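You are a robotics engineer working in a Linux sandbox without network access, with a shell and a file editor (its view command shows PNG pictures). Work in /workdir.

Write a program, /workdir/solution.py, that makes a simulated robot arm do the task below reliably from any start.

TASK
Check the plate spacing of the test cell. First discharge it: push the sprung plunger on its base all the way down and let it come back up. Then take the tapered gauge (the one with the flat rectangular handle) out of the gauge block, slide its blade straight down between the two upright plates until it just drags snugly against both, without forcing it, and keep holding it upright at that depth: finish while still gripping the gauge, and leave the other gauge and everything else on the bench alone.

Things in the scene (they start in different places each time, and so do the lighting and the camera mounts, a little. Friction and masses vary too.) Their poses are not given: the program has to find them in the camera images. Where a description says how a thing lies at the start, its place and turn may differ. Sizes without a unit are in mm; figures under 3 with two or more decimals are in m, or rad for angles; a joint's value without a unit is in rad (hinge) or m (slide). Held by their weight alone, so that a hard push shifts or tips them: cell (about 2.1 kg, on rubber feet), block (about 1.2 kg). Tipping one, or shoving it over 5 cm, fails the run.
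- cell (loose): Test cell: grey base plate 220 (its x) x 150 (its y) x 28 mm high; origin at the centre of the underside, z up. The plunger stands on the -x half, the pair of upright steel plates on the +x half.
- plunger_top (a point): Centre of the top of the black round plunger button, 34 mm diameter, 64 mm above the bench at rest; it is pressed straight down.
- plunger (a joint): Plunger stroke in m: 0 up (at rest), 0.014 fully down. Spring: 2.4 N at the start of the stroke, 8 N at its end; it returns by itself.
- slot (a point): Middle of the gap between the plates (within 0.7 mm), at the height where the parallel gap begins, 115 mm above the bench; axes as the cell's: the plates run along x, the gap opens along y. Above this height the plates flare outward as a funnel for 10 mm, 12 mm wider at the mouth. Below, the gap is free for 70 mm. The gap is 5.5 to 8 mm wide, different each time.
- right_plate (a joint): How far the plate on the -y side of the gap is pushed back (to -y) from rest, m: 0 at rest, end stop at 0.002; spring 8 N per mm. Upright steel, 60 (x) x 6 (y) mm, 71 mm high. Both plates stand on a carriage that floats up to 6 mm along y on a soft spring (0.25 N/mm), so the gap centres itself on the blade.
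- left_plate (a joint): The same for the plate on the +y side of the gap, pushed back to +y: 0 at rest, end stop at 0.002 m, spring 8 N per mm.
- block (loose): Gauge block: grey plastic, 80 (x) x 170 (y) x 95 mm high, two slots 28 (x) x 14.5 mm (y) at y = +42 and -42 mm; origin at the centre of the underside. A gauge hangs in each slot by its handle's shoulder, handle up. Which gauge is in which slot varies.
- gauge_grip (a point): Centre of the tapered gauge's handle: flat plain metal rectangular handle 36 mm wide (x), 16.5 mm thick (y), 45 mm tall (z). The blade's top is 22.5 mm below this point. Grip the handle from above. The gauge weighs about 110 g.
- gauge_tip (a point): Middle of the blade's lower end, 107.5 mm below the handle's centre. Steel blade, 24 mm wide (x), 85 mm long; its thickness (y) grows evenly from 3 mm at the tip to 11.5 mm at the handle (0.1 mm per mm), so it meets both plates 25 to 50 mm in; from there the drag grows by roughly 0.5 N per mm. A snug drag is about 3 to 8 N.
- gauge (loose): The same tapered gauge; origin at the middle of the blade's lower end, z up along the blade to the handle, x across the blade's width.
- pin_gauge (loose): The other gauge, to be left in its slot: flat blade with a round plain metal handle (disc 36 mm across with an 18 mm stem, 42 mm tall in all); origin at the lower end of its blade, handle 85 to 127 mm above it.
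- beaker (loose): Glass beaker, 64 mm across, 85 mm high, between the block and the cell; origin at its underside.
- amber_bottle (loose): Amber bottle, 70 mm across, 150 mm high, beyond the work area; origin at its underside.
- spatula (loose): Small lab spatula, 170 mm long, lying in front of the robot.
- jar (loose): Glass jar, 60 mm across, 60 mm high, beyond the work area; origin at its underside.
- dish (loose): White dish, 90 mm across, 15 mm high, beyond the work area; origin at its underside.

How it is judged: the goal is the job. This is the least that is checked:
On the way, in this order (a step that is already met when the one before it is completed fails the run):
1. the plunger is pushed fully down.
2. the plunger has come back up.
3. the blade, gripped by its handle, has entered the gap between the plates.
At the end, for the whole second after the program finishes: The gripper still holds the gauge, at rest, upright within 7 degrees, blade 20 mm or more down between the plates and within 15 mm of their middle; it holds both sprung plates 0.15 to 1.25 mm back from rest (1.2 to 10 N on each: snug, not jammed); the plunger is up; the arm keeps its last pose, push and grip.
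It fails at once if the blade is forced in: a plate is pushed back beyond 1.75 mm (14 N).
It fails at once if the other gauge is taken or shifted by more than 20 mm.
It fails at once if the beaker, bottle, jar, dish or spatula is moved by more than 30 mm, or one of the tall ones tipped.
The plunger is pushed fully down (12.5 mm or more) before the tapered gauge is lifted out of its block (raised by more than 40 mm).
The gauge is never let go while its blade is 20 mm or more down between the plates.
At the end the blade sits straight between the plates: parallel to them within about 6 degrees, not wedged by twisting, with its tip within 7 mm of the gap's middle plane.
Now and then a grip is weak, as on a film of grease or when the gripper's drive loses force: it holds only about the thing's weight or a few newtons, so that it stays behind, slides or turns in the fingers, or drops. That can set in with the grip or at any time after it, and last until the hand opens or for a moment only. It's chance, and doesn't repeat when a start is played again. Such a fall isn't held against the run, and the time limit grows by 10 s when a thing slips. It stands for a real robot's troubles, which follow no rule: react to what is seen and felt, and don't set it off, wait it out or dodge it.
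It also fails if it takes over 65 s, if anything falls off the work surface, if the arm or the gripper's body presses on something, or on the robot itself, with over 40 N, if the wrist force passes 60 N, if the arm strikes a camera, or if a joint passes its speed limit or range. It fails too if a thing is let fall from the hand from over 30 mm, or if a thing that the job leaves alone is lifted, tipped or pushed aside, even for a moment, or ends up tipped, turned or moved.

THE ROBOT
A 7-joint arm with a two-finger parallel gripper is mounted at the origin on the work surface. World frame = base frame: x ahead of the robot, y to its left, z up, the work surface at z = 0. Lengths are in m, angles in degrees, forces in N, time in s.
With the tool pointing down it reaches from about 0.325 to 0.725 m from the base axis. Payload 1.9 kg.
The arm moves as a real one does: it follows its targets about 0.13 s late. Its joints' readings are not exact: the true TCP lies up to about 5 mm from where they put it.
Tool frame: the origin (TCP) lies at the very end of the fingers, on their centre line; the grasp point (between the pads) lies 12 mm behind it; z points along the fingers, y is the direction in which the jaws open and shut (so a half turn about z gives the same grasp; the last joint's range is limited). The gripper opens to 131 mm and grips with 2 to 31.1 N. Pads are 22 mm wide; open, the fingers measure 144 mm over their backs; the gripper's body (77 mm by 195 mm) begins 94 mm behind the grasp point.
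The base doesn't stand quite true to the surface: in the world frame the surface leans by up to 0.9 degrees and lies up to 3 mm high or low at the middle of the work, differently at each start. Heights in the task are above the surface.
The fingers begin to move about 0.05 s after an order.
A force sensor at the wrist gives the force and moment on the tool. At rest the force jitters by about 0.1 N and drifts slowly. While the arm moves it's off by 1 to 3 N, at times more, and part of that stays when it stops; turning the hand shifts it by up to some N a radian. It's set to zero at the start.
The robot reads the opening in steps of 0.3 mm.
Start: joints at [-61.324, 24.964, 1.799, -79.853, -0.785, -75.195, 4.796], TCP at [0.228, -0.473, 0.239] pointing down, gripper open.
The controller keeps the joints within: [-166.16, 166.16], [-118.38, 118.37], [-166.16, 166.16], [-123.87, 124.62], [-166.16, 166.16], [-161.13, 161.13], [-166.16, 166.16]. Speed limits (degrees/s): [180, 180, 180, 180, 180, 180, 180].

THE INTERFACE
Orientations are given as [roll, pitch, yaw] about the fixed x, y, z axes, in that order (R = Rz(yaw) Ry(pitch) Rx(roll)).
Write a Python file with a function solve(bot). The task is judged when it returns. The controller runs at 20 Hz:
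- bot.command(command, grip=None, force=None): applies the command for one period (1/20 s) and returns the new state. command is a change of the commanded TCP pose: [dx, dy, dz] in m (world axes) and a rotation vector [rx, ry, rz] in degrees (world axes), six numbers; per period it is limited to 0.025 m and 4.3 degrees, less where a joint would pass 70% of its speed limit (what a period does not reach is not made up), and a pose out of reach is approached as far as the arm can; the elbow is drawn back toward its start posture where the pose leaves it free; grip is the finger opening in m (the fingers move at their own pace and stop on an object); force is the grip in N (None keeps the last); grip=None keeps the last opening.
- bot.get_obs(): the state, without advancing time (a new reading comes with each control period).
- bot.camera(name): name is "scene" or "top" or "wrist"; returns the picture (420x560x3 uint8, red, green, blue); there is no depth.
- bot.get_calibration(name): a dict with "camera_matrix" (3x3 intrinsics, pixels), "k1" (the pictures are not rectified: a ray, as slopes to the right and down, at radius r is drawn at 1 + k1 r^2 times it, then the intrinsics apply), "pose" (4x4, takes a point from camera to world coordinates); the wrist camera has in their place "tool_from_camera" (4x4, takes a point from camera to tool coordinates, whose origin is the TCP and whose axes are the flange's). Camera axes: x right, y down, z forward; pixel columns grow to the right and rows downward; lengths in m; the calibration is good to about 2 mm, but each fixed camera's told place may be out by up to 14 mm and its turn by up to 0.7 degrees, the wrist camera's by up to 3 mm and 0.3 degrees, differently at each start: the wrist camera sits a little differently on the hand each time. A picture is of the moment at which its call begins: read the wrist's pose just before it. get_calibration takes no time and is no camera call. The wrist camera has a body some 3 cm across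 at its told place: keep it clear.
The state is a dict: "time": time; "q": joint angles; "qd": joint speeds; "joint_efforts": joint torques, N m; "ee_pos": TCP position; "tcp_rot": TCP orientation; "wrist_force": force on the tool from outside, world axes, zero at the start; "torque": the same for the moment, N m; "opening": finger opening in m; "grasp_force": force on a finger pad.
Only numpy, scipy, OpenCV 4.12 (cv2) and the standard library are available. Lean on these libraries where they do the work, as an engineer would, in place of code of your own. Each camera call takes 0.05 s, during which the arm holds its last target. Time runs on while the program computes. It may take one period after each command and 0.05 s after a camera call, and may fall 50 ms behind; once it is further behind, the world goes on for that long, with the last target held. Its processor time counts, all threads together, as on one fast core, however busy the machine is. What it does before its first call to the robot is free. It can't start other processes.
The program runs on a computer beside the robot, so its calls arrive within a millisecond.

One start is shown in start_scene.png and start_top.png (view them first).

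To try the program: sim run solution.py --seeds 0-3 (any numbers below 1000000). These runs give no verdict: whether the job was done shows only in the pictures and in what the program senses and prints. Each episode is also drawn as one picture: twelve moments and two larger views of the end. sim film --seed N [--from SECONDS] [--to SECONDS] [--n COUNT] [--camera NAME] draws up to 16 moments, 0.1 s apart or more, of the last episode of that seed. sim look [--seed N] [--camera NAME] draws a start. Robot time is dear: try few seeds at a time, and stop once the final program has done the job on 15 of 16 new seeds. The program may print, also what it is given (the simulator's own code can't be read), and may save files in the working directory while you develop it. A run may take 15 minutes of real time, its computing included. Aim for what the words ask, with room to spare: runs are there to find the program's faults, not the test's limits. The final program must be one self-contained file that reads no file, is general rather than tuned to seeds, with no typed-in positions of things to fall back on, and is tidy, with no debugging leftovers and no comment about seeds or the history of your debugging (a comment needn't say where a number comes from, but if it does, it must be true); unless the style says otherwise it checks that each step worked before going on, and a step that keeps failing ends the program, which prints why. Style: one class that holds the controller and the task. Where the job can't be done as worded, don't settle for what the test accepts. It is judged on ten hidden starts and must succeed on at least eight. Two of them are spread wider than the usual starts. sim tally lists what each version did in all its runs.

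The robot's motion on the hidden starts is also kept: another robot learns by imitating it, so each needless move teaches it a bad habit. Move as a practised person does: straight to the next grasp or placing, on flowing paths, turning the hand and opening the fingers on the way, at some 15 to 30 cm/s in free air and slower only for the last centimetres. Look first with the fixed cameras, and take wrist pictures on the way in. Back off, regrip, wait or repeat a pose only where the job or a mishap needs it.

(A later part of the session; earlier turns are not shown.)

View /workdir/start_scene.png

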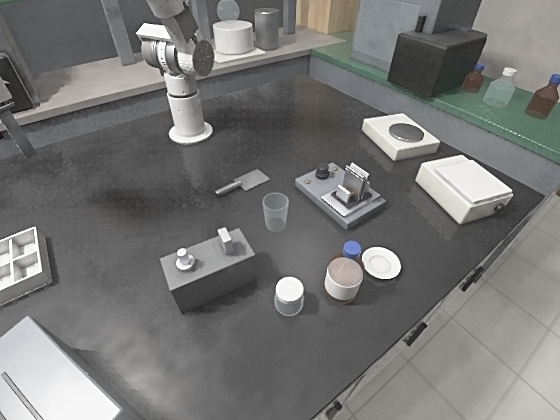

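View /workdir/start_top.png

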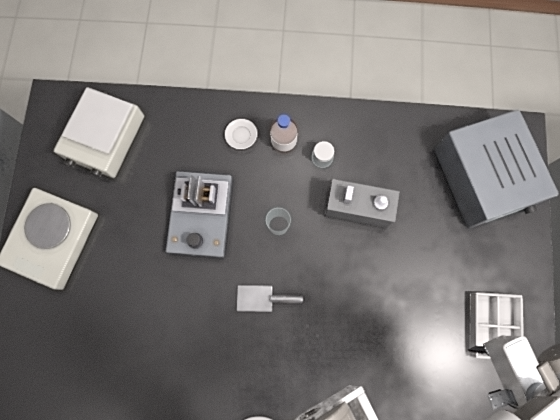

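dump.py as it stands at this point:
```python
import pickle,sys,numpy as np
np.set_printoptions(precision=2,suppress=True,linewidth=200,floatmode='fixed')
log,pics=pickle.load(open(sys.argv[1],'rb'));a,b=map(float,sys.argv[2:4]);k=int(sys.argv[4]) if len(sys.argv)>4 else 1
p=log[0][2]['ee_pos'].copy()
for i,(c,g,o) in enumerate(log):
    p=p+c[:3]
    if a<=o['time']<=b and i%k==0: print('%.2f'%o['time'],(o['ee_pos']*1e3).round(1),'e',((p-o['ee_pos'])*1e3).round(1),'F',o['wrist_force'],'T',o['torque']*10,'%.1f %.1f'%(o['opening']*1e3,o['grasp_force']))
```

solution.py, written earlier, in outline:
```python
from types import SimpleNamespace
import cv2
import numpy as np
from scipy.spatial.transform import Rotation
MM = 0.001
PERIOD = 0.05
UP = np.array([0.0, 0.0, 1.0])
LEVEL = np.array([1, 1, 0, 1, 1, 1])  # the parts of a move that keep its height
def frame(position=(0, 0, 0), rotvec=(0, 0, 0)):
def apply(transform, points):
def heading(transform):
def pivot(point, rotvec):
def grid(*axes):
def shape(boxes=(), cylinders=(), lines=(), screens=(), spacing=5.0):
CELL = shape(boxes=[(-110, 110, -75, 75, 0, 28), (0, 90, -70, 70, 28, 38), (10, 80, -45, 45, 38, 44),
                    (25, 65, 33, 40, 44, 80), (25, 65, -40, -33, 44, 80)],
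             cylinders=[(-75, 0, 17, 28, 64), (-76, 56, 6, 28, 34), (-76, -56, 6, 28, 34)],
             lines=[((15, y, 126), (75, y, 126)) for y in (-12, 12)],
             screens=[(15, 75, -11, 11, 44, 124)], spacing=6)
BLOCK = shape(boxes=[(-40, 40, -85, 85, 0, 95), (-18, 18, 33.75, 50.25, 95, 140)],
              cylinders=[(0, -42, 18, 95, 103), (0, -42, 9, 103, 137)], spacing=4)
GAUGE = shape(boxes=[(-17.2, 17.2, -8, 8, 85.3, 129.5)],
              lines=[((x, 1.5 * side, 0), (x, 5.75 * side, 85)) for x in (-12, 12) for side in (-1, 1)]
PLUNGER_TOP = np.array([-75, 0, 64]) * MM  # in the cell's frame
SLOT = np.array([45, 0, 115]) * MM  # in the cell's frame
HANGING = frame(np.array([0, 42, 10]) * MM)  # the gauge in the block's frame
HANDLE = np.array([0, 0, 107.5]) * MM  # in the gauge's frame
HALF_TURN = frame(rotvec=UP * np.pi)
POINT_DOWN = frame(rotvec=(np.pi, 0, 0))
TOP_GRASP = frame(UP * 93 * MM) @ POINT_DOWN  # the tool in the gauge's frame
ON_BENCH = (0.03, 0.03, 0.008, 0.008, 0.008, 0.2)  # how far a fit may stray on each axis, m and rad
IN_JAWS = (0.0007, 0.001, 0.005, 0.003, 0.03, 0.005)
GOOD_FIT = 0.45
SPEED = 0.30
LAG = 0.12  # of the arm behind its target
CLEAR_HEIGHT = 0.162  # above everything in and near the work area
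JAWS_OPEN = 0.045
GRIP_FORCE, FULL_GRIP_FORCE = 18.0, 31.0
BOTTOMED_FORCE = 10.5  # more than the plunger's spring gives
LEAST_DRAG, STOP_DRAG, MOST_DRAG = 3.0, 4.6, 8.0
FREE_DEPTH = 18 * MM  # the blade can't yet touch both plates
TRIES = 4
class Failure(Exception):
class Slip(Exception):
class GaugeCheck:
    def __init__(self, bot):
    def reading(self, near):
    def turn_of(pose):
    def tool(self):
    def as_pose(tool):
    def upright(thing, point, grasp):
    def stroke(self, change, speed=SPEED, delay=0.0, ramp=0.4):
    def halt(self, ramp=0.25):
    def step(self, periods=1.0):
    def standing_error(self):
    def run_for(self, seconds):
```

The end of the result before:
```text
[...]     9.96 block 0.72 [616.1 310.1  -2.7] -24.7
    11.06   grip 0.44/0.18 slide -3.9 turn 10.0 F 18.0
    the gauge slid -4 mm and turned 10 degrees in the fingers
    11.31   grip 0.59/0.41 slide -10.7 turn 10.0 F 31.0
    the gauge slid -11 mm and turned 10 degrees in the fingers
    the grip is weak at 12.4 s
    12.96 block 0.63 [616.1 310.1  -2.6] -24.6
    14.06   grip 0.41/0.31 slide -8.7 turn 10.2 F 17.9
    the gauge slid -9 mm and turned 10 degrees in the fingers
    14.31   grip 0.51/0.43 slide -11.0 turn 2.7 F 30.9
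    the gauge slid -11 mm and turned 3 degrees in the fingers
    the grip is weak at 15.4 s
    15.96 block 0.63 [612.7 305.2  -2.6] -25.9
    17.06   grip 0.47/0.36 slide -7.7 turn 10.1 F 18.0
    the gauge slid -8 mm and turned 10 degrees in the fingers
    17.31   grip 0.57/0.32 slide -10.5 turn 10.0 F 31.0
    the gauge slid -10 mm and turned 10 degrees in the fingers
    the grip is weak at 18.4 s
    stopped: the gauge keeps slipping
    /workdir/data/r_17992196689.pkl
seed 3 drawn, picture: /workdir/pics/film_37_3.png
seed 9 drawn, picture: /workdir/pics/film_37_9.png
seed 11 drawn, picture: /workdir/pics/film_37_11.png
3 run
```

```bash
cd /workdir; python3 -c "
import cv2,numpy as np,pickle,glob
T=[]
for f in sorted(glob.glob('data/r_*')):
    l,p=pickle.load(open(f,'rb'));T.append(np.hstack([cv2.resize(p[i][3][170:390,190:320,::-1],None,fx=2.2,fy=2.2,interpolation=cv2.INTER_CUBIC) for i in (6,7,8,9,11,12)]))
cv2.imwrite('m.png',np.vstack(T))"; python3 dump.py data/r_17992196686.pkl 7.5 10.8;python3 dump.py data/r_17992196461.pkl 2.5 6 1
```

View /workdir/m.png

```text
7.50 [623.90 -41.20 191.10] e [ 19.30 -30.60  -1.80] F [-1.08  0.03 -0.87] T [ 0.21 -0.17 -0.11] 44.9 0.0
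7.55 [631.80 -53.90 191.10] e [ 23.30 -36.90  -1.70] F [-1.21  1.04 -0.58] T [-0.05 -0.18 -0.19] 44.9 0.0
7.65 [649.00 -81.20 190.30] e [ 17.00 -27.20  -0.90] F [ 0.66 -0.45 -0.30] T [-0.72 -1.39 -0.03] 44.9 0.0
7.70 [653.60 -92.80 189.90] e [ 18.50 -25.60  -0.30] F [-2.30  0.31 -0.65] T [-0.34  0.88 -0.16] 44.9 0.0
7.75 [ 662.50 -102.40  190.90] e [ 14.30 -24.20  -1.20] F [-0.54  1.65  0.37] T [ 0.33 -0.64 -0.07] 44.9 0.0
7.80 [ 669.10 -112.90  190.50] e [ 11.10 -20.10  -1.40] F [ 0.49  1.18 -0.81] T [ 0.06 -0.56 -0.03] 44.9 0.0
7.85 [ 673.70 -123.50  189.30] e [  8.60 -14.20  -1.80] F [ 0.47  0.66 -1.67] T [-0.45 -0.43 -0.08] 44.9 0.0
7.90 [ 677.20 -132.00  188.20] e [ 6.00 -8.70 -3.50] F [-0.06  0.39 -0.68] T [-0.56 -0.29 -0.15] 44.9 0.0
7.95 [ 680.00 -137.50  186.80] e [ 3.60 -4.80 -6.20] F [-0.00  0.46 -0.06] T [-0.37 -0.34 -0.12] 44.9 0.0
8.00 [ 681.80 -140.90  184.50] e [  2.10  -2.70 -12.70] F [-0.10  0.55 -0.12] T [-0.23 -0.52 -0.12] 44.9 0.0
8.10 [ 683.50 -144.00  176.70] e [  0.40   0.20 -15.80] F [-0.71  0.33 -0.27] T [ 0.05 -0.16 -0.06] 44.9 0.0
8.15 [ 684.10 -144.70  172.40] e [ -0.40   0.90 -19.00] F [-0.16  0.93  0.08] T [-0.06 -0.20 -0.11] 44.9 0.0
8.20 [ 684.70 -145.00  166.80] e [ -1.20   1.30 -21.10] F [ 0.34 -0.01 -0.09] T [ 0.10 -0.27 -0.14] 44.9 0.0
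8.25 [ 684.60 -145.00  159.40] e [ -1.40   1.40 -21.50] F [0.71 0.17 0.90] T [ 0.06 -0.10 -0.05] 44.9 0.0
8.30 [ 684.10 -144.80  151.30] e [ -1.40   1.30 -21.10] F [-0.30  0.49  0.14] T [ 0.15 -0.24 -0.16] 44.9 0.0
8.35 [ 683.70 -144.80  143.40] e [ -1.20   1.20 -20.50] F [-0.30  0.99 -0.66] T [ 0.12 -0.22 -0.07] 44.9 0.0
8.40 [ 683.30 -144.80  135.90] e [ -1.00   1.20 -19.40] F [-0.61  0.70 -0.85] T [ 0.02 -0.17 -0.14] 44.9 0.0
8.45 [ 683.00 -145.00  128.70] e [ -0.70   1.30 -17.30] F [-0.51  0.33 -1.54] T [ 0.05 -0.16 -0.12] 44.9 0.0
8.50 [ 682.50 -145.10  122.00] e [ -0.40   1.30 -14.30] F [-1.09  1.15  0.24] T [ 0.09 -0.08 -0.07] 44.9 0.0
8.55 [ 682.30 -145.20  116.20] e [ -0.10   1.40 -10.90] F [-0.70  0.15 -0.09] T [ 0.05 -0.08 -0.17] 44.9 0.0
8.60 [ 682.10 -145.40  111.90] e [ 0.00  1.50 -7.70] F [-0.97  1.05 -0.35] T [ 0.11 -0.10 -0.17] 44.9 0.0
8.65 [ 682.10 -145.70  109.00] e [ 0.00  1.80 -5.20] F [-0.72  1.02 -0.88] T [ 0.11  0.04 -0.09] 44.9 0.0
8.70 [ 682.30 -146.10  107.50] e [-0.10  2.10 -3.60] F [-0.65  1.07 -0.46] T [ 0.12 -0.16 -0.11] 44.9 0.0
8.75 [ 682.50 -146.30  106.90] e [-0.30  2.40 -3.00] F [-0.55  0.74 -0.08] T [ 0.14 -0.12 -0.09] 44.9 0.0
8.80 [ 682.70 -146.40  106.80] e [-0.50  2.50 -2.90] F [-0.48  0.86 -0.02] T [ 0.12 -0.19 -0.11] 40.3 0.0
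8.85 [ 682.80 -146.60  106.80] e [-0.60  2.70 -3.00] F [-0.28  0.84 -0.09] T [ 0.13 -0.13 -0.09] 31.8 0.0
8.90 [ 682.70 -146.50  106.70] e [-0.60  2.60 -2.90] F [-0.02  1.44  0.01] T [1.03 0.16 0.05] 21.6 0.2
8.95 [ 682.60 -145.80  106.50] e [-0.40  1.90 -2.60] F [-1.07  1.55  0.90] T [ 1.53  0.41 -0.08] 16.4 17.9
9.00 [ 682.60 -145.80  106.50] e [-0.40  1.90 -2.70] F [-0.83  1.22 -0.53] T [ 1.09  0.74 -0.20] 16.4 17.9
9.05 [ 682.60 -145.90  106.50] e [-0.40  2.00 -2.50] F [-0.89  1.87  0.53] T [ 3.14  0.90 -0.12] 16.4 17.9
9.10 [ 682.60 -145.80  106.50] e [-0.40  2.00 -1.80] F [-1.16  1.78  0.73] T [ 2.44  1.05 -0.06] 16.4 17.9
9.15 [ 682.60 -145.80  106.50] e [-0.50  2.00  0.10] F [-0.95  1.73  0.48] T [ 2.50  0.81 -0.17] 16.4 17.9
9.20 [ 682.50 -145.90  106.50] e [-0.50  2.00  3.60] F [-0.27  1.62 -0.84] T [ 2.36 -0.66 -0.05] 16.4 17.9
9.25 [ 681.80 -146.10  106.80] e [0.30 2.20 8.70] F [-0.57  0.66 -1.79] T [ 0.59 -0.35 -0.11] 16.4 17.9
9.30 [ 680.70 -146.60  108.70] e [ 1.40  2.80 17.60] F [-0.86  1.14 -3.04] T [ 1.09 -0.65 -0.19] 16.4 17.9
9.40 [ 681.60 -147.10  121.50] e [ 0.60  3.30 15.20] F [-1.07  1.43 -1.68] T [ 0.65  0.29 -0.08] 16.4 30.9
9.45 [ 682.70 -147.10  128.90] e [-0.30  3.50 16.30] F [-0.81  0.42 -1.72] T [ 0.19 -0.61 -0.15] 16.4 30.9
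9.50 [ 682.40 -147.20  135.80] e [-0.10  3.70 14.90] F [-1.30  0.18 -1.94] T [ 0.11  0.05 -0.14] 16.4 30.9
9.55 [ 682.60 -147.30  143.20] e [-0.30  4.00 10.20] F [-0.25  0.38 -1.37] T [-0.04  0.04 -0.00] 16.4 30.9
9.65 [ 683.70 -146.90  154.40] e [-1.50  3.70 -1.10] F [-0.63  0.84 -0.21] T [ 0.08 -0.35 -0.20] 16.4 30.9
9.70 [ 683.40 -146.70  155.70] e [-1.30  3.60 -3.20] F [-0.46  0.67 -0.47] T [ 0.01 -0.04 -0.14] 16.4 30.9
9.75 [ 682.70 -146.50  155.10] e [-0.70  3.50 -4.50] F [-0.67  0.73 -0.85] T [-0.03 -0.05 -0.25] 16.4 30.9
9.80 [ 682.50 -146.30  154.50] e [-0.50  3.40 -7.00] F [-0.33  0.52 -1.07] T [ 0.12 -0.21  0.01] 16.4 30.9
9.85 [ 682.60 -146.20  153.90] e [ -0.70   3.40 -10.60] F [-0.39  0.44 -0.35] T [-0.09  0.16 -0.27] 16.4 30.9
9.90 [ 683.10 -146.00  151.90] e [ -1.30   3.20 -13.50] F [0.13 0.54 0.02] T [ 0.11 -0.42 -0.16] 16.4 30.9
9.95 [ 682.90 -145.80  147.90] e [ -1.10   3.10 -14.50] F [ 0.14  0.55 -0.75] T [ 0.13 -0.09 -0.04] 16.4 30.9
10.00 [ 682.40 -145.70  142.80] e [ -0.70   2.90 -14.30] F [-0.83  1.12 -1.15] T [ 0.04 -0.03 -0.09] 16.4 30.9
10.05 [ 682.00 -145.60  137.40] e [ -0.30   2.80 -14.00] F [-1.13  0.68 -0.84] T [ 0.19 -0.10 -0.09] 16.4 30.9
10.10 [ 681.80 -145.60  132.30] e [ -0.10   2.80 -13.90] F [-1.05  0.40 -0.97] T [ 0.09 -0.15 -0.10] 16.4 30.9
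10.15 [ 681.90 -145.60  127.40] e [ -0.10   2.80 -14.00] F [-1.28  0.84 -1.41] T [-0.02 -0.14 -0.01] 16.4 30.9
10.20 [ 682.00 -145.60  122.50] e [ -0.20   2.80 -14.10] F [-0.55  0.87 -0.91] T [ 0.09 -0.15 -0.13] 16.4 30.9
10.25 [ 682.00 -145.60  117.60] e [ -0.20   2.80 -14.20] F [-0.21  1.04 -1.36] T [ 0.08 -0.21 -0.05] 16.4 30.9
10.30 [ 682.10 -145.60  112.70] e [ -0.20   2.70 -13.80] F [ 0.16  0.36 -1.53] T [-0.01 -0.24 -0.05] 16.4 30.9
10.35 [ 682.10 -145.60  107.70] e [ -0.20   2.70 -12.60] F [-0.65  0.45 -1.62] T [ 0.08 -0.10 -0.11] 16.4 30.9
10.40 [ 682.00 -145.40  106.30] e [ -0.10   2.50 -13.60] F [-3.18  2.42  7.86] T [ 4.33  6.04 -0.01] 16.4 31.0
10.45 [ 682.00 -145.40  106.20] e [ -0.10   2.50 -14.90] F [-6.83  4.11 20.00] T [ 7.39 14.36 -0.12] 16.4 31.0
10.50 [ 682.00 -145.40  106.20] e [ -0.10   2.50 -15.80] F [-8.61  4.81 22.94] T [ 9.03 18.09 -0.17] 16.4 31.0
10.55 [ 682.00 -145.40  106.20] e [ -0.10   2.40 -16.70] F [-9.71  5.32 25.63] T [10.38 20.83 -0.08] 16.4 31.0
10.60 [ 682.00 -145.40  106.10] e [ -0.00   2.40 -17.80] F [-10.70   5.74  28.18] T [11.32 23.40 -0.06] 16.4 31.0
10.65 [ 687.20 -145.80  100.60] e [ -5.20   2.80 -13.50] F [2.48 0.43 0.53] T [ 0.02 -2.23 -0.08] 21.1 0.0
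10.70 [ 685.60 -144.30   95.70] e [-4.10  1.20 -9.30] F [-1.16  5.80 13.37] T [10.47  2.69 -0.30] 29.6 7.2
10.75 [ 684.70 -144.00   95.70] e [-3.50  0.80 -9.60] F [-3.28  4.39 19.95] T [ 3.85  4.19 -0.55] 38.6 11.4
10.80 [ 684.10 -142.10   95.90] e [ -3.20  -1.20 -10.10] F [-3.87  5.91 10.64] T [ 9.35  6.43 -0.35] 42.7 5.3
2.53 [454.70 -24.70 238.30] e [18.00 34.30 -2.20] F [-0.80 -0.59  0.48] T [ 0.07 -0.02 -0.08] 0.5 0.0
2.58 [461.50 -11.30 238.30] e [18.00 34.30 -2.20] F [ 0.10 -0.58 -1.64] T [ 0.10 -0.08  0.06] 0.5 0.0
2.63 [468.20   2.00 238.20] e [18.00 34.30 -2.40] F [ 1.14  0.08 -1.82] T [ 0.14 -0.08 -0.02] 0.5 0.0
2.68 [475.00  15.40 238.10] e [18.00 34.30 -3.70] F [ 0.03 -0.14 -1.36] T [0.10 0.09 0.05] 0.5 0.0
2.73 [481.90  28.80 237.70] e [17.90 34.30 -6.60] F [0.49 0.36 0.49] T [ 0.15 -0.09  0.02] 0.5 0.0
2.78 [488.90  42.10 236.50] e [ 20.60  40.20 -14.50] F [-0.66 -1.34  0.06] T [0.09 0.18 0.01] 0.5 0.0
2.88 [502.60  70.90 227.80] e [ 14.80  27.00 -20.00] F [ 0.28  1.42 -1.16] T [ 1.65 -0.79 -0.05] 0.5 0.0
2.93 [506.90  80.60 222.20] e [ 14.30  24.90 -26.20] F [-1.85 -0.37 -0.09] T [ 0.10  0.89 -0.01] 0.5 0.0
2.98 [514.00  89.80 214.50] e [  9.90  20.80 -31.60] F [ 0.44 -0.40  0.94] T [-0.13 -0.75 -0.02] 0.5 0.0
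3.03 [517.80  99.70 202.50] e [  7.70  13.80 -33.30] F [-0.84 -0.17 -0.77] T [ 0.59 -0.18  0.02] 0.5 0.0
3.08 [520.90 107.50 189.90] e [  5.40   7.30 -34.80] F [-2.04  0.66 -0.95] T [ 0.88 -0.16 -0.10] 0.5 0.0
3.13 [523.40 111.90 176.90] e [  3.60   3.50 -43.90] F [-1.06  0.81  0.16] T [ 0.55 -0.01 -0.01] 0.5 0.0
3.23 [524.60 115.10 146.70] e [  2.90   0.80 -35.60] F [-0.59 -0.30 -1.55] T [0.46 0.28 0.07] 0.5 0.0
3.28 [525.40 115.20 134.50] e [  2.50   1.10 -36.50] F [ 0.25 -0.58 -0.15] T [-0.13  0.32 -0.01] 0.5 0.0
3.33 [527.80 115.90 121.80] e [  0.30   0.60 -34.70] F [ 1.02 -1.29  0.47] T [ 0.17 -0.63 -0.06] 0.5 0.0
3.38 [527.10 116.60 107.10] e [  1.10   0.10 -28.10] F [-1.22 -0.66 -1.14] T [0.33 0.02 0.04] 0.5 0.0
3.43 [526.10 116.50  94.40] e [  2.10   0.30 -20.70] F [-1.86  0.06 -0.75] T [0.11 0.03 0.02] 0.5 0.0
3.48 [526.20 116.60  85.20] e [  2.10   0.30 -14.30] F [-0.49  0.24 -0.57] T [ 0.04 -0.10  0.02] 0.5 0.0
3.53 [526.40 116.90  78.60] e [  2.10   0.00 -10.40] F [-0.82  0.42 -0.90] T [ 0.30 -0.02  0.00] 0.5 0.0
3.58 [526.70 116.90  74.20] e [ 1.90 -0.10 -7.80] F [-1.15  0.11 -0.68] T [ 0.19 -0.00 -0.10] 0.5 0.0
3.63 [527.40 116.80  71.20] e [ 1.30  0.00 -6.60] F [-0.26 -0.38 -0.82] T [0.14 0.02 0.02] 0.5 0.0
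3.68 [527.80 116.70  68.90] e [ 1.00  0.10 -6.00] F [-0.32 -0.19 -0.16] T [ 0.12  0.12 -0.06] 0.5 0.0
3.73 [528.00 116.70  66.90] e [ 0.80  0.20 -5.70] F [-0.36  0.05  0.16] T [ 0.22 -0.07  0.03] 0.5 0.0
3.78 [528.10 116.60  64.90] e [ 0.70  0.30 -5.40] F [-0.21 -0.26  0.12] T [ 0.17 -0.12  0.03] 0.5 0.0
3.83 [528.10 116.60  63.10] e [ 0.70  0.30 -5.20] F [-0.52  0.33  1.42] T [ 0.36  0.34 -0.05] 0.5 1.0
3.88 [528.10 116.60  61.70] e [ 0.70  0.30 -5.20] F [-1.13  0.26  2.44] T [ 0.51  0.98 -0.10] 0.5 1.3
3.93 [528.20 116.60  60.20] e [ 0.60  0.30 -4.80] F [-0.85  0.21  3.30] T [0.30 1.24 0.01] 0.5 1.6
3.98 [528.20 116.60  58.60] e [ 0.60  0.30 -4.20] F [-0.95 -0.05  3.75] T [0.62 0.92 0.01] 0.5 1.9
4.03 [528.20 116.60  57.30] e [ 0.60  0.30 -3.80] F [-0.72 -0.03  4.15] T [0.71 0.59 0.02] 0.5 2.2
4.08 [528.20 116.60  56.10] e [ 0.60  0.30 -3.40] F [-1.07  0.33  4.90] T [0.82 0.27 0.05] 0.5 2.4
4.13 [528.30 116.60  55.20] e [ 0.60  0.30 -3.10] F [-0.60  0.12  4.94] T [ 0.91  0.19 -0.06] 0.5 2.6
4.18 [528.30 116.60  54.20] e [ 0.50  0.30 -2.90] F [-0.46  0.47  4.98] T [1.00 0.20 0.02] 0.5 2.8
4.23 [528.30 116.60  53.50] e [ 0.50  0.30 -2.80] F [-0.61  0.38  5.66] T [0.98 0.36 0.00] 0.5 2.9
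4.28 [528.30 116.60  52.90] e [ 0.50  0.30 -2.60] F [-0.85  0.38  6.00] T [ 1.00  0.62 -0.04] 0.5 3.1
4.33 [528.30 116.60  52.30] e [ 0.50  0.30 -2.50] F [-1.34 -0.09  5.85] T [0.94 0.67 0.10] 0.5 3.2
4.38 [528.30 116.60  51.70] e [ 0.50  0.30 -2.50] F [-1.37 -0.01  6.43] T [ 1.15  0.88 -0.01] 0.5 3.3
4.43 [528.40 116.60  51.30] e [ 0.50  0.30 -2.40] F [-1.42  0.14  6.78] T [0.98 0.99 0.09] 0.5 3.4
4.48 [528.40 116.60  50.90] e [ 0.50  0.30 -2.30] F [-1.32  0.35  7.01] T [0.98 1.08 0.00] 0.5 3.5
4.53 [528.40 116.60  50.50] e [ 0.40  0.30 -2.20] F [-1.54  0.22  6.93] T [ 0.93  1.28 -0.03] 0.5 3.5
4.58 [528.40 116.60  50.20] e [ 0.40  0.30 -2.20] F [-1.38  0.18  7.25] T [0.97 1.19 0.04] 0.5 3.6
4.63 [528.40 116.60  49.90] e [ 0.40  0.30 -2.20] F [-1.48  0.46  7.21] T [0.96 1.34 0.05] 0.5 3.7
4.68 [528.40 116.60  49.60] e [ 0.40  0.30 -2.20] F [-1.35  0.36  7.27] T [ 0.96  1.42 -0.06] 0.5 3.7
4.73 [528.40 116.60  49.40] e [ 0.40  0.30 -2.30] F [-1.58  0.49  8.42] T [1.15 1.51 0.02] 0.5 4.5
4.78 [528.40 116.60  49.40] e [ 0.40  0.30 -2.50] F [-1.88  0.33  8.92] T [1.18 2.29 0.08] 0.5 4.6
4.83 [528.40 116.60  49.30] e [ 0.40  0.30 -2.80] F [-2.39  0.58 10.31] T [0.96 3.32 0.07] 0.5 5.3
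4.88 [528.50 116.60  49.30] e [ 0.40  0.30 -2.80] F [-2.78  0.50 11.36] T [ 1.07  4.12 -0.07] 0.5 5.7
4.93 [528.50 116.60  49.30] e [ 0.30  0.30 -2.80] F [-2.96  0.50 11.88] T [1.05 4.52 0.01] 0.5 6.1
4.98 [528.50 116.60  49.30] e [ 0.30  0.30 -2.60] F [-3.14  0.57 12.06] T [ 1.03  4.76 -0.15] 0.5 6.2
5.03 [528.50 116.60  49.30] e [ 0.30  0.30 -1.70] F [-2.98  0.51 11.88] T [1.05 4.83 0.15] 0.5 6.1
5.08 [528.50 116.60  49.30] e [0.30 0.30 0.30] F [-2.72  0.17 10.60] T [0.62 4.31 0.01] 0.5 5.4
5.13 [528.40 116.60  49.40] e [0.40 0.30 3.10] F [-1.59  0.20  7.68] T [ 0.72  2.08 -0.08] 0.5 4.0
5.18 [528.40 116.60  49.90] e [0.40 0.30 5.60] F [-0.81  0.19  6.30] T [ 0.86  0.12 -0.01] 0.5 3.6
5.23 [528.40 116.60  51.90] e [0.40 0.30 6.70] F [-0.73 -0.31  5.94] T [0.93 0.12 0.06] 0.5 3.2
5.28 [528.30 116.60  54.50] e [0.50 0.30 7.00] F [-0.48 -0.04  4.53] T [0.48 0.08 0.05] 0.5 2.7
5.33 [528.30 116.60  57.00] e [0.60 0.40 7.50] F [-0.09  0.22  3.99] T [ 0.62 -0.55 -0.02] 0.5 2.2
5.38 [528.20 116.60  59.70] e [0.60 0.40 7.70] F [ 0.62 -0.04  3.12] T [ 0.62 -1.57 -0.10] 0.5 1.7
5.43 [528.10 116.50  62.50] e [0.70 0.40 7.30] F [0.66 0.32 2.19] T [ 0.69 -2.23  0.04] 0.5 1.1
5.48 [527.10 116.40  65.00] e [1.70 0.60 7.30] F [-0.53 -0.06 -0.06] T [ 0.11 -0.01  0.05] 0.5 0.0
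5.53 [525.80 116.10  66.90] e [3.10 1.00 8.80] F [-0.65  0.14 -0.90] T [0.11 0.20 0.02] 0.5 0.0
5.58 [525.90 116.10  69.60] e [ 3.20  1.00 11.40] F [-0.23 -0.09 -0.87] T [ 0.28 -0.14  0.00] 0.5 0.0
5.63 [526.20 116.10  73.40] e [ 3.10  1.10 15.20] F [-0.34 -0.21 -0.68] T [ 0.07 -0.14 -0.01] 0.5 0.0
5.68 [526.40 116.20  78.40] e [ 3.10  1.00 19.70] F [-0.83 -0.04 -0.56] T [ 0.19 -0.12  0.05] 0.5 0.0
5.73 [526.60 116.30  85.30] e [ 3.10  0.80 24.10] F [-0.91 -0.05 -0.18] T [ 0.12 -0.02 -0.01] 0.5 0.0
5.78 [527.00 116.40  94.20] e [ 3.10 -0.60 27.60] F [-0.37 -0.66 -1.06] T [ 0.11 -0.08 -0.06] 5.2 0.0
5.83 [527.50 116.30 104.70] e [ 3.30 -4.00 29.60] F [-0.54 -0.13 -1.09] T [ 0.15 -0.12 -0.09] 13.7 0.0
5.88 [527.90 115.90 116.30] e [ 3.90 -9.60 30.50] F [-1.70  1.79 -0.53] T [ 0.48  0.19 -0.05] 23.8 0.0
5.93 [528.70 114.00 128.50] e [  4.70 -16.40  30.10] F [-0.53  1.72  0.17] T [ 0.72  0.08 -0.06] 34.2 0.0
5.98 [529.90 109.40 140.90] e [  5.50 -23.10  28.30] F [-1.14  1.17 -0.13] T [ 0.68  0.13 -0.11] 41.4 0.0
```

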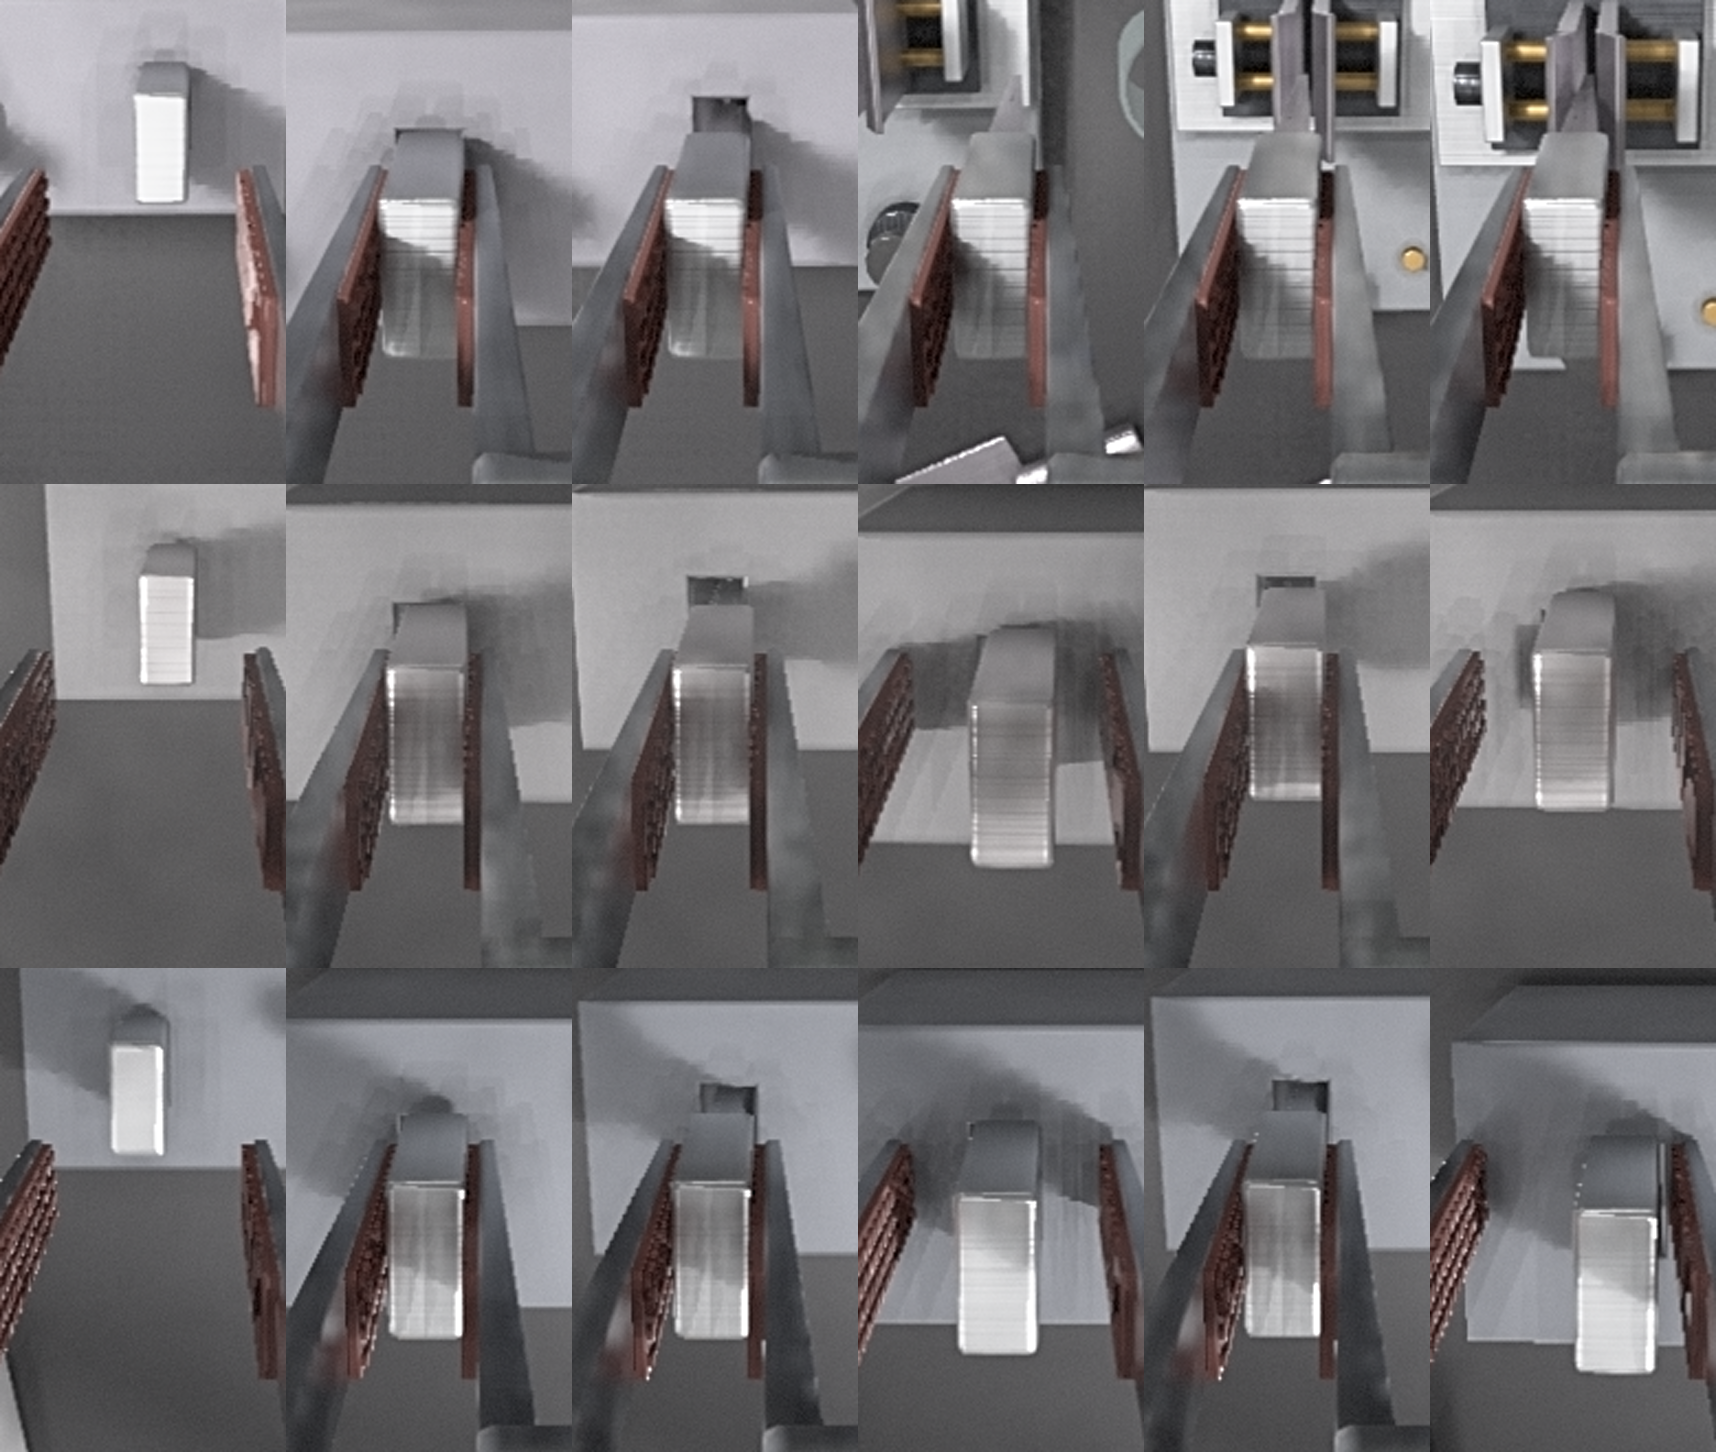

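```bash
cd /workdir; cat > t6.py <<'E'
from solution import *
import glob,pickle,time,sys
np.set_printoptions(precision=2,suppress=True,linewidth=200)
HM=shape(boxes=[(-17.2, 17.2, -8, 8, 85.3, 129.5)],lines=[((x, -7, z), (x, 7, z)) for x in (-17.2, 17.2) for z in (85.3, 129.5,129.5)] * 2,spacing=3)
class Fake:
    def __init__(s,P):s.P=P;s.i=0
    def get_obs(s):return s.P[s.i][1]
    def get_calibration(s,n):return [p[2] for p in s.P if p[0]==n][0]
    def camera(s,n):return s.P[s.i][3]
    def command(s,*a,**k):return s.get_obs()
for f in sorted(glob.glob('old/r_*'))+sorted(glob.glob('data/r_*')):
    l,P=pickle.load(open(f,'rb'));b=Fake(P);g=GaugeCheck(b);g.calibrate_wrist();held=None;print(f)
    for i,p in enumerate(P):
        if p[0]!='wrist':continue
        if not .015<p[1]['opening']<.018: held=None;continue
        b.i=i;w=g.glance();T=w.tool
        if held is None:
            pose=T@np.linalg.inv(TOP_GRASP)@frame([0,0,-.003 if 'old' in f else 0])
            q=g.search(w,HM,[pose],grid(np.arange(-8,8.1,.4),(-.5,0,.5),(-2,0,2))*MM@pose[:3,:3].T);q,s=g.refine(w,HM,q,(.002,.001,.002,.001,.001,.003),(2,2))
            held=np.linalg.inv(T)@q;print('  ref %.2f'%s,held[:3,3]*1e3);continue
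        pose=T@held;o='  %.1f '%p[1]['time']
        q=g.search(w,HM,[pose],grid(0,0,np.arange(-32,15,.5))*MM@pose[:3,:3].T);q,s=g.refine(w,HM,q,(.0003,.001,.003,.001,.001,.003),(2,2))
        far=np.arange(-32,15,.5);far=far[abs(far)>3];q2=g.search(w,HM,[pose],grid(0,0,far)*MM@pose[:3,:3].T);s2=g.refine(w,HM,q2,(.0003,.001,.0005,.001,.001,.003),(2,2))[1]
        o+='slide %.1f %.2f (far %.2f) |'%((q-pose)[2,3]*1e3,s,s2)
        sc=[]
        for a in(-10,-6,-3,0,3,6,10):
            q=g.search(w,GAUGE,[pose@pivot(HANDLE,(0,np.radians(a),0))],grid((-1,0,1),0,np.arange(-32,15))*MM@pose[:3,:3].T);sc.append(g.refine(w,GAUGE,q,IN_JAWS,(2,2))[1])
        print(o,np.array(sc))
E
OMP_NUM_THREADS=1 OPENBLAS_NUM_THREADS=1 python3 t6.py
```

```text
old/r_17992192732.pkl
  ref 0.78 [-0.01 -0.01 99.54]
  10.6 slide -0.6 0.70 (far 0.57) | [0.35 0.42 0.52 0.5  0.46 0.42 0.42]
  11.0 slide -0.6 0.75 (far 0.57) | [0.45 0.53 0.65 0.67 0.53 0.5  0.39]
  12.4 slide -0.9 0.62 (far 0.56) | [0.4  0.54 0.62 0.74 0.56 0.49 0.52]
  13.3 slide -0.4 0.77 (far 0.64) | [0.46 0.54 0.63 0.75 0.63 0.53 0.56]
  13.8 slide 0.1 0.69 (far 0.53) | [0.54 0.57 0.61 0.67 0.55 0.47 0.55]
  18.4 slide 0.2 0.65 (far 0.62) | [0.62 0.65 0.56 0.55 0.53 0.46 0.55]
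old/r_17992192753.pkl
  ref 0.71 [  2.18  -0.12 100.71]
  11.3 slide -0.3 0.74 (far 0.43) | [0.28 0.37 0.44 0.51 0.47 0.43 0.4 ]
  11.8 slide -0.3 0.79 (far 0.45) | [0.32 0.48 0.6  0.69 0.66 0.52 0.41]
  12.7 slide -0.2 0.76 (far 0.44) | [0.35 0.41 0.53 0.74 0.68 0.52 0.39]
  13.3 slide -0.4 0.79 (far 0.44) | [0.38 0.46 0.55 0.69 0.69 0.52 0.41]
  13.8 slide -0.5 0.78 (far 0.46) | [0.45 0.46 0.58 0.61 0.56 0.53 0.5 ]
  18.3 slide -0.5 0.75 (far 0.32) | [0.42 0.51 0.59 0.58 0.53 0.39 0.4 ]
old/r_17992192776.pkl
  ref 0.68 [ 3.8   0.57 98.18]
  10.6 slide -0.3 0.70 (far 0.65) | [0.29 0.32 0.38 0.46 0.33 0.43 0.42]
  11.0 slide -0.4 0.71 (far 0.65) | [0.34 0.36 0.46 0.67 0.6  0.52 0.46]
  12.4 slide 1.8 0.69 (far 0.55) | [0.34 0.37 0.51 0.76 0.59 0.58 0.52]
  13.3 slide -0.3 0.82 (far 0.67) | [0.43 0.49 0.59 0.72 0.6  0.55 0.51]
  13.8 slide -0.2 0.76 (far 0.65) | [0.54 0.55 0.6  0.69 0.69 0.55 0.52]
  18.6 slide 0.2 0.82 (far 0.73) | [0.5  0.48 0.57 0.67 0.53 0.46 0.39]
data/r_17992196461.pkl
  ref 0.62 [-0.96  0.32 90.59]
  9.1 slide -0.4 0.74 (far 0.53) | [0.23 0.26 0.38 0.39 0.31 0.32 0.34]
  10.8 slide -0.3 0.57 (far 0.35) | [0.43 0.4  0.39 0.6  0.41 0.28 0.38]
  10.9 slide -0.4 0.65 (far 0.27) | [0.38 0.31 0.56 0.69 0.37 0.33 0.41]
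  11.3 slide -0.3 0.55 (far 0.38) | [0.5  0.43 0.38 0.57 0.5  0.41 0.32]
  12.6 slide -0.3 0.74 (far 0.46) | [0.42 0.52 0.61 0.74 0.39 0.38 0.42]
  13.2 slide -0.3 0.76 (far 0.45) | [0.45 0.53 0.56 0.7  0.48 0.43 0.43]
  13.8 slide -0.3 0.83 (far 0.50) | [0.48 0.47 0.6  0.68 0.47 0.43 0.45]
  14.4 slide -0.2 0.83 (far 0.52) | [0.48 0.53 0.58 0.64 0.42 0.44 0.4 ]
data/r_17992196686.pkl
  ref 0.75 [-0.51 -0.02 97.11]
  9.6 slide -0.2 0.73 (far 0.68) | [0.37 0.43 0.48 0.52 0.42 0.43 0.49]
  ref 0.71 [ 1.88 -0.23 95.23]
  12.5 slide -7.5 0.70 (far 0.70) | [0.4  0.43 0.43 0.49 0.41 0.43 0.47]
  ref 0.69 [ 1.43 -0.23 95.67]
  15.2 slide -0.1 0.64 (far 0.55) | [0.26 0.4  0.36 0.43 0.41 0.44 0.49]
  ref 0.69 [ 1.87 -0.18 94.6 ]
  18.1 slide -0.0 0.68 (far 0.47) | [0.34 0.38 0.36 0.43 0.39 0.38 0.43]
data/r_17992196689.pkl
  ref 0.59 [-2.16 -0.7  93.17]
  8.5 slide 0.3 0.62 (far 0.48) | [0.28 0.3  0.38 0.44 0.36 0.31 0.47]
  ref 0.73 [-4.06 -0.47 96.46]
  11.3 slide 0.0 0.64 (far 0.53) | [0.28 0.39 0.44 0.46 0.43 0.47 0.49]
  ref 0.72 [-3.14 -0.65 91.33]
  14.3 slide -4.0 0.53 (far 0.52) | [0.33 0.36 0.44 0.41 0.42 0.43 0.46]
  ref 0.70 [-0.39 -0.69 89.87]
  17.3 slide -0.1 0.65 (far 0.49) | [0.26 0.33 0.38 0.38 0.39 0.43 0.45]
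```

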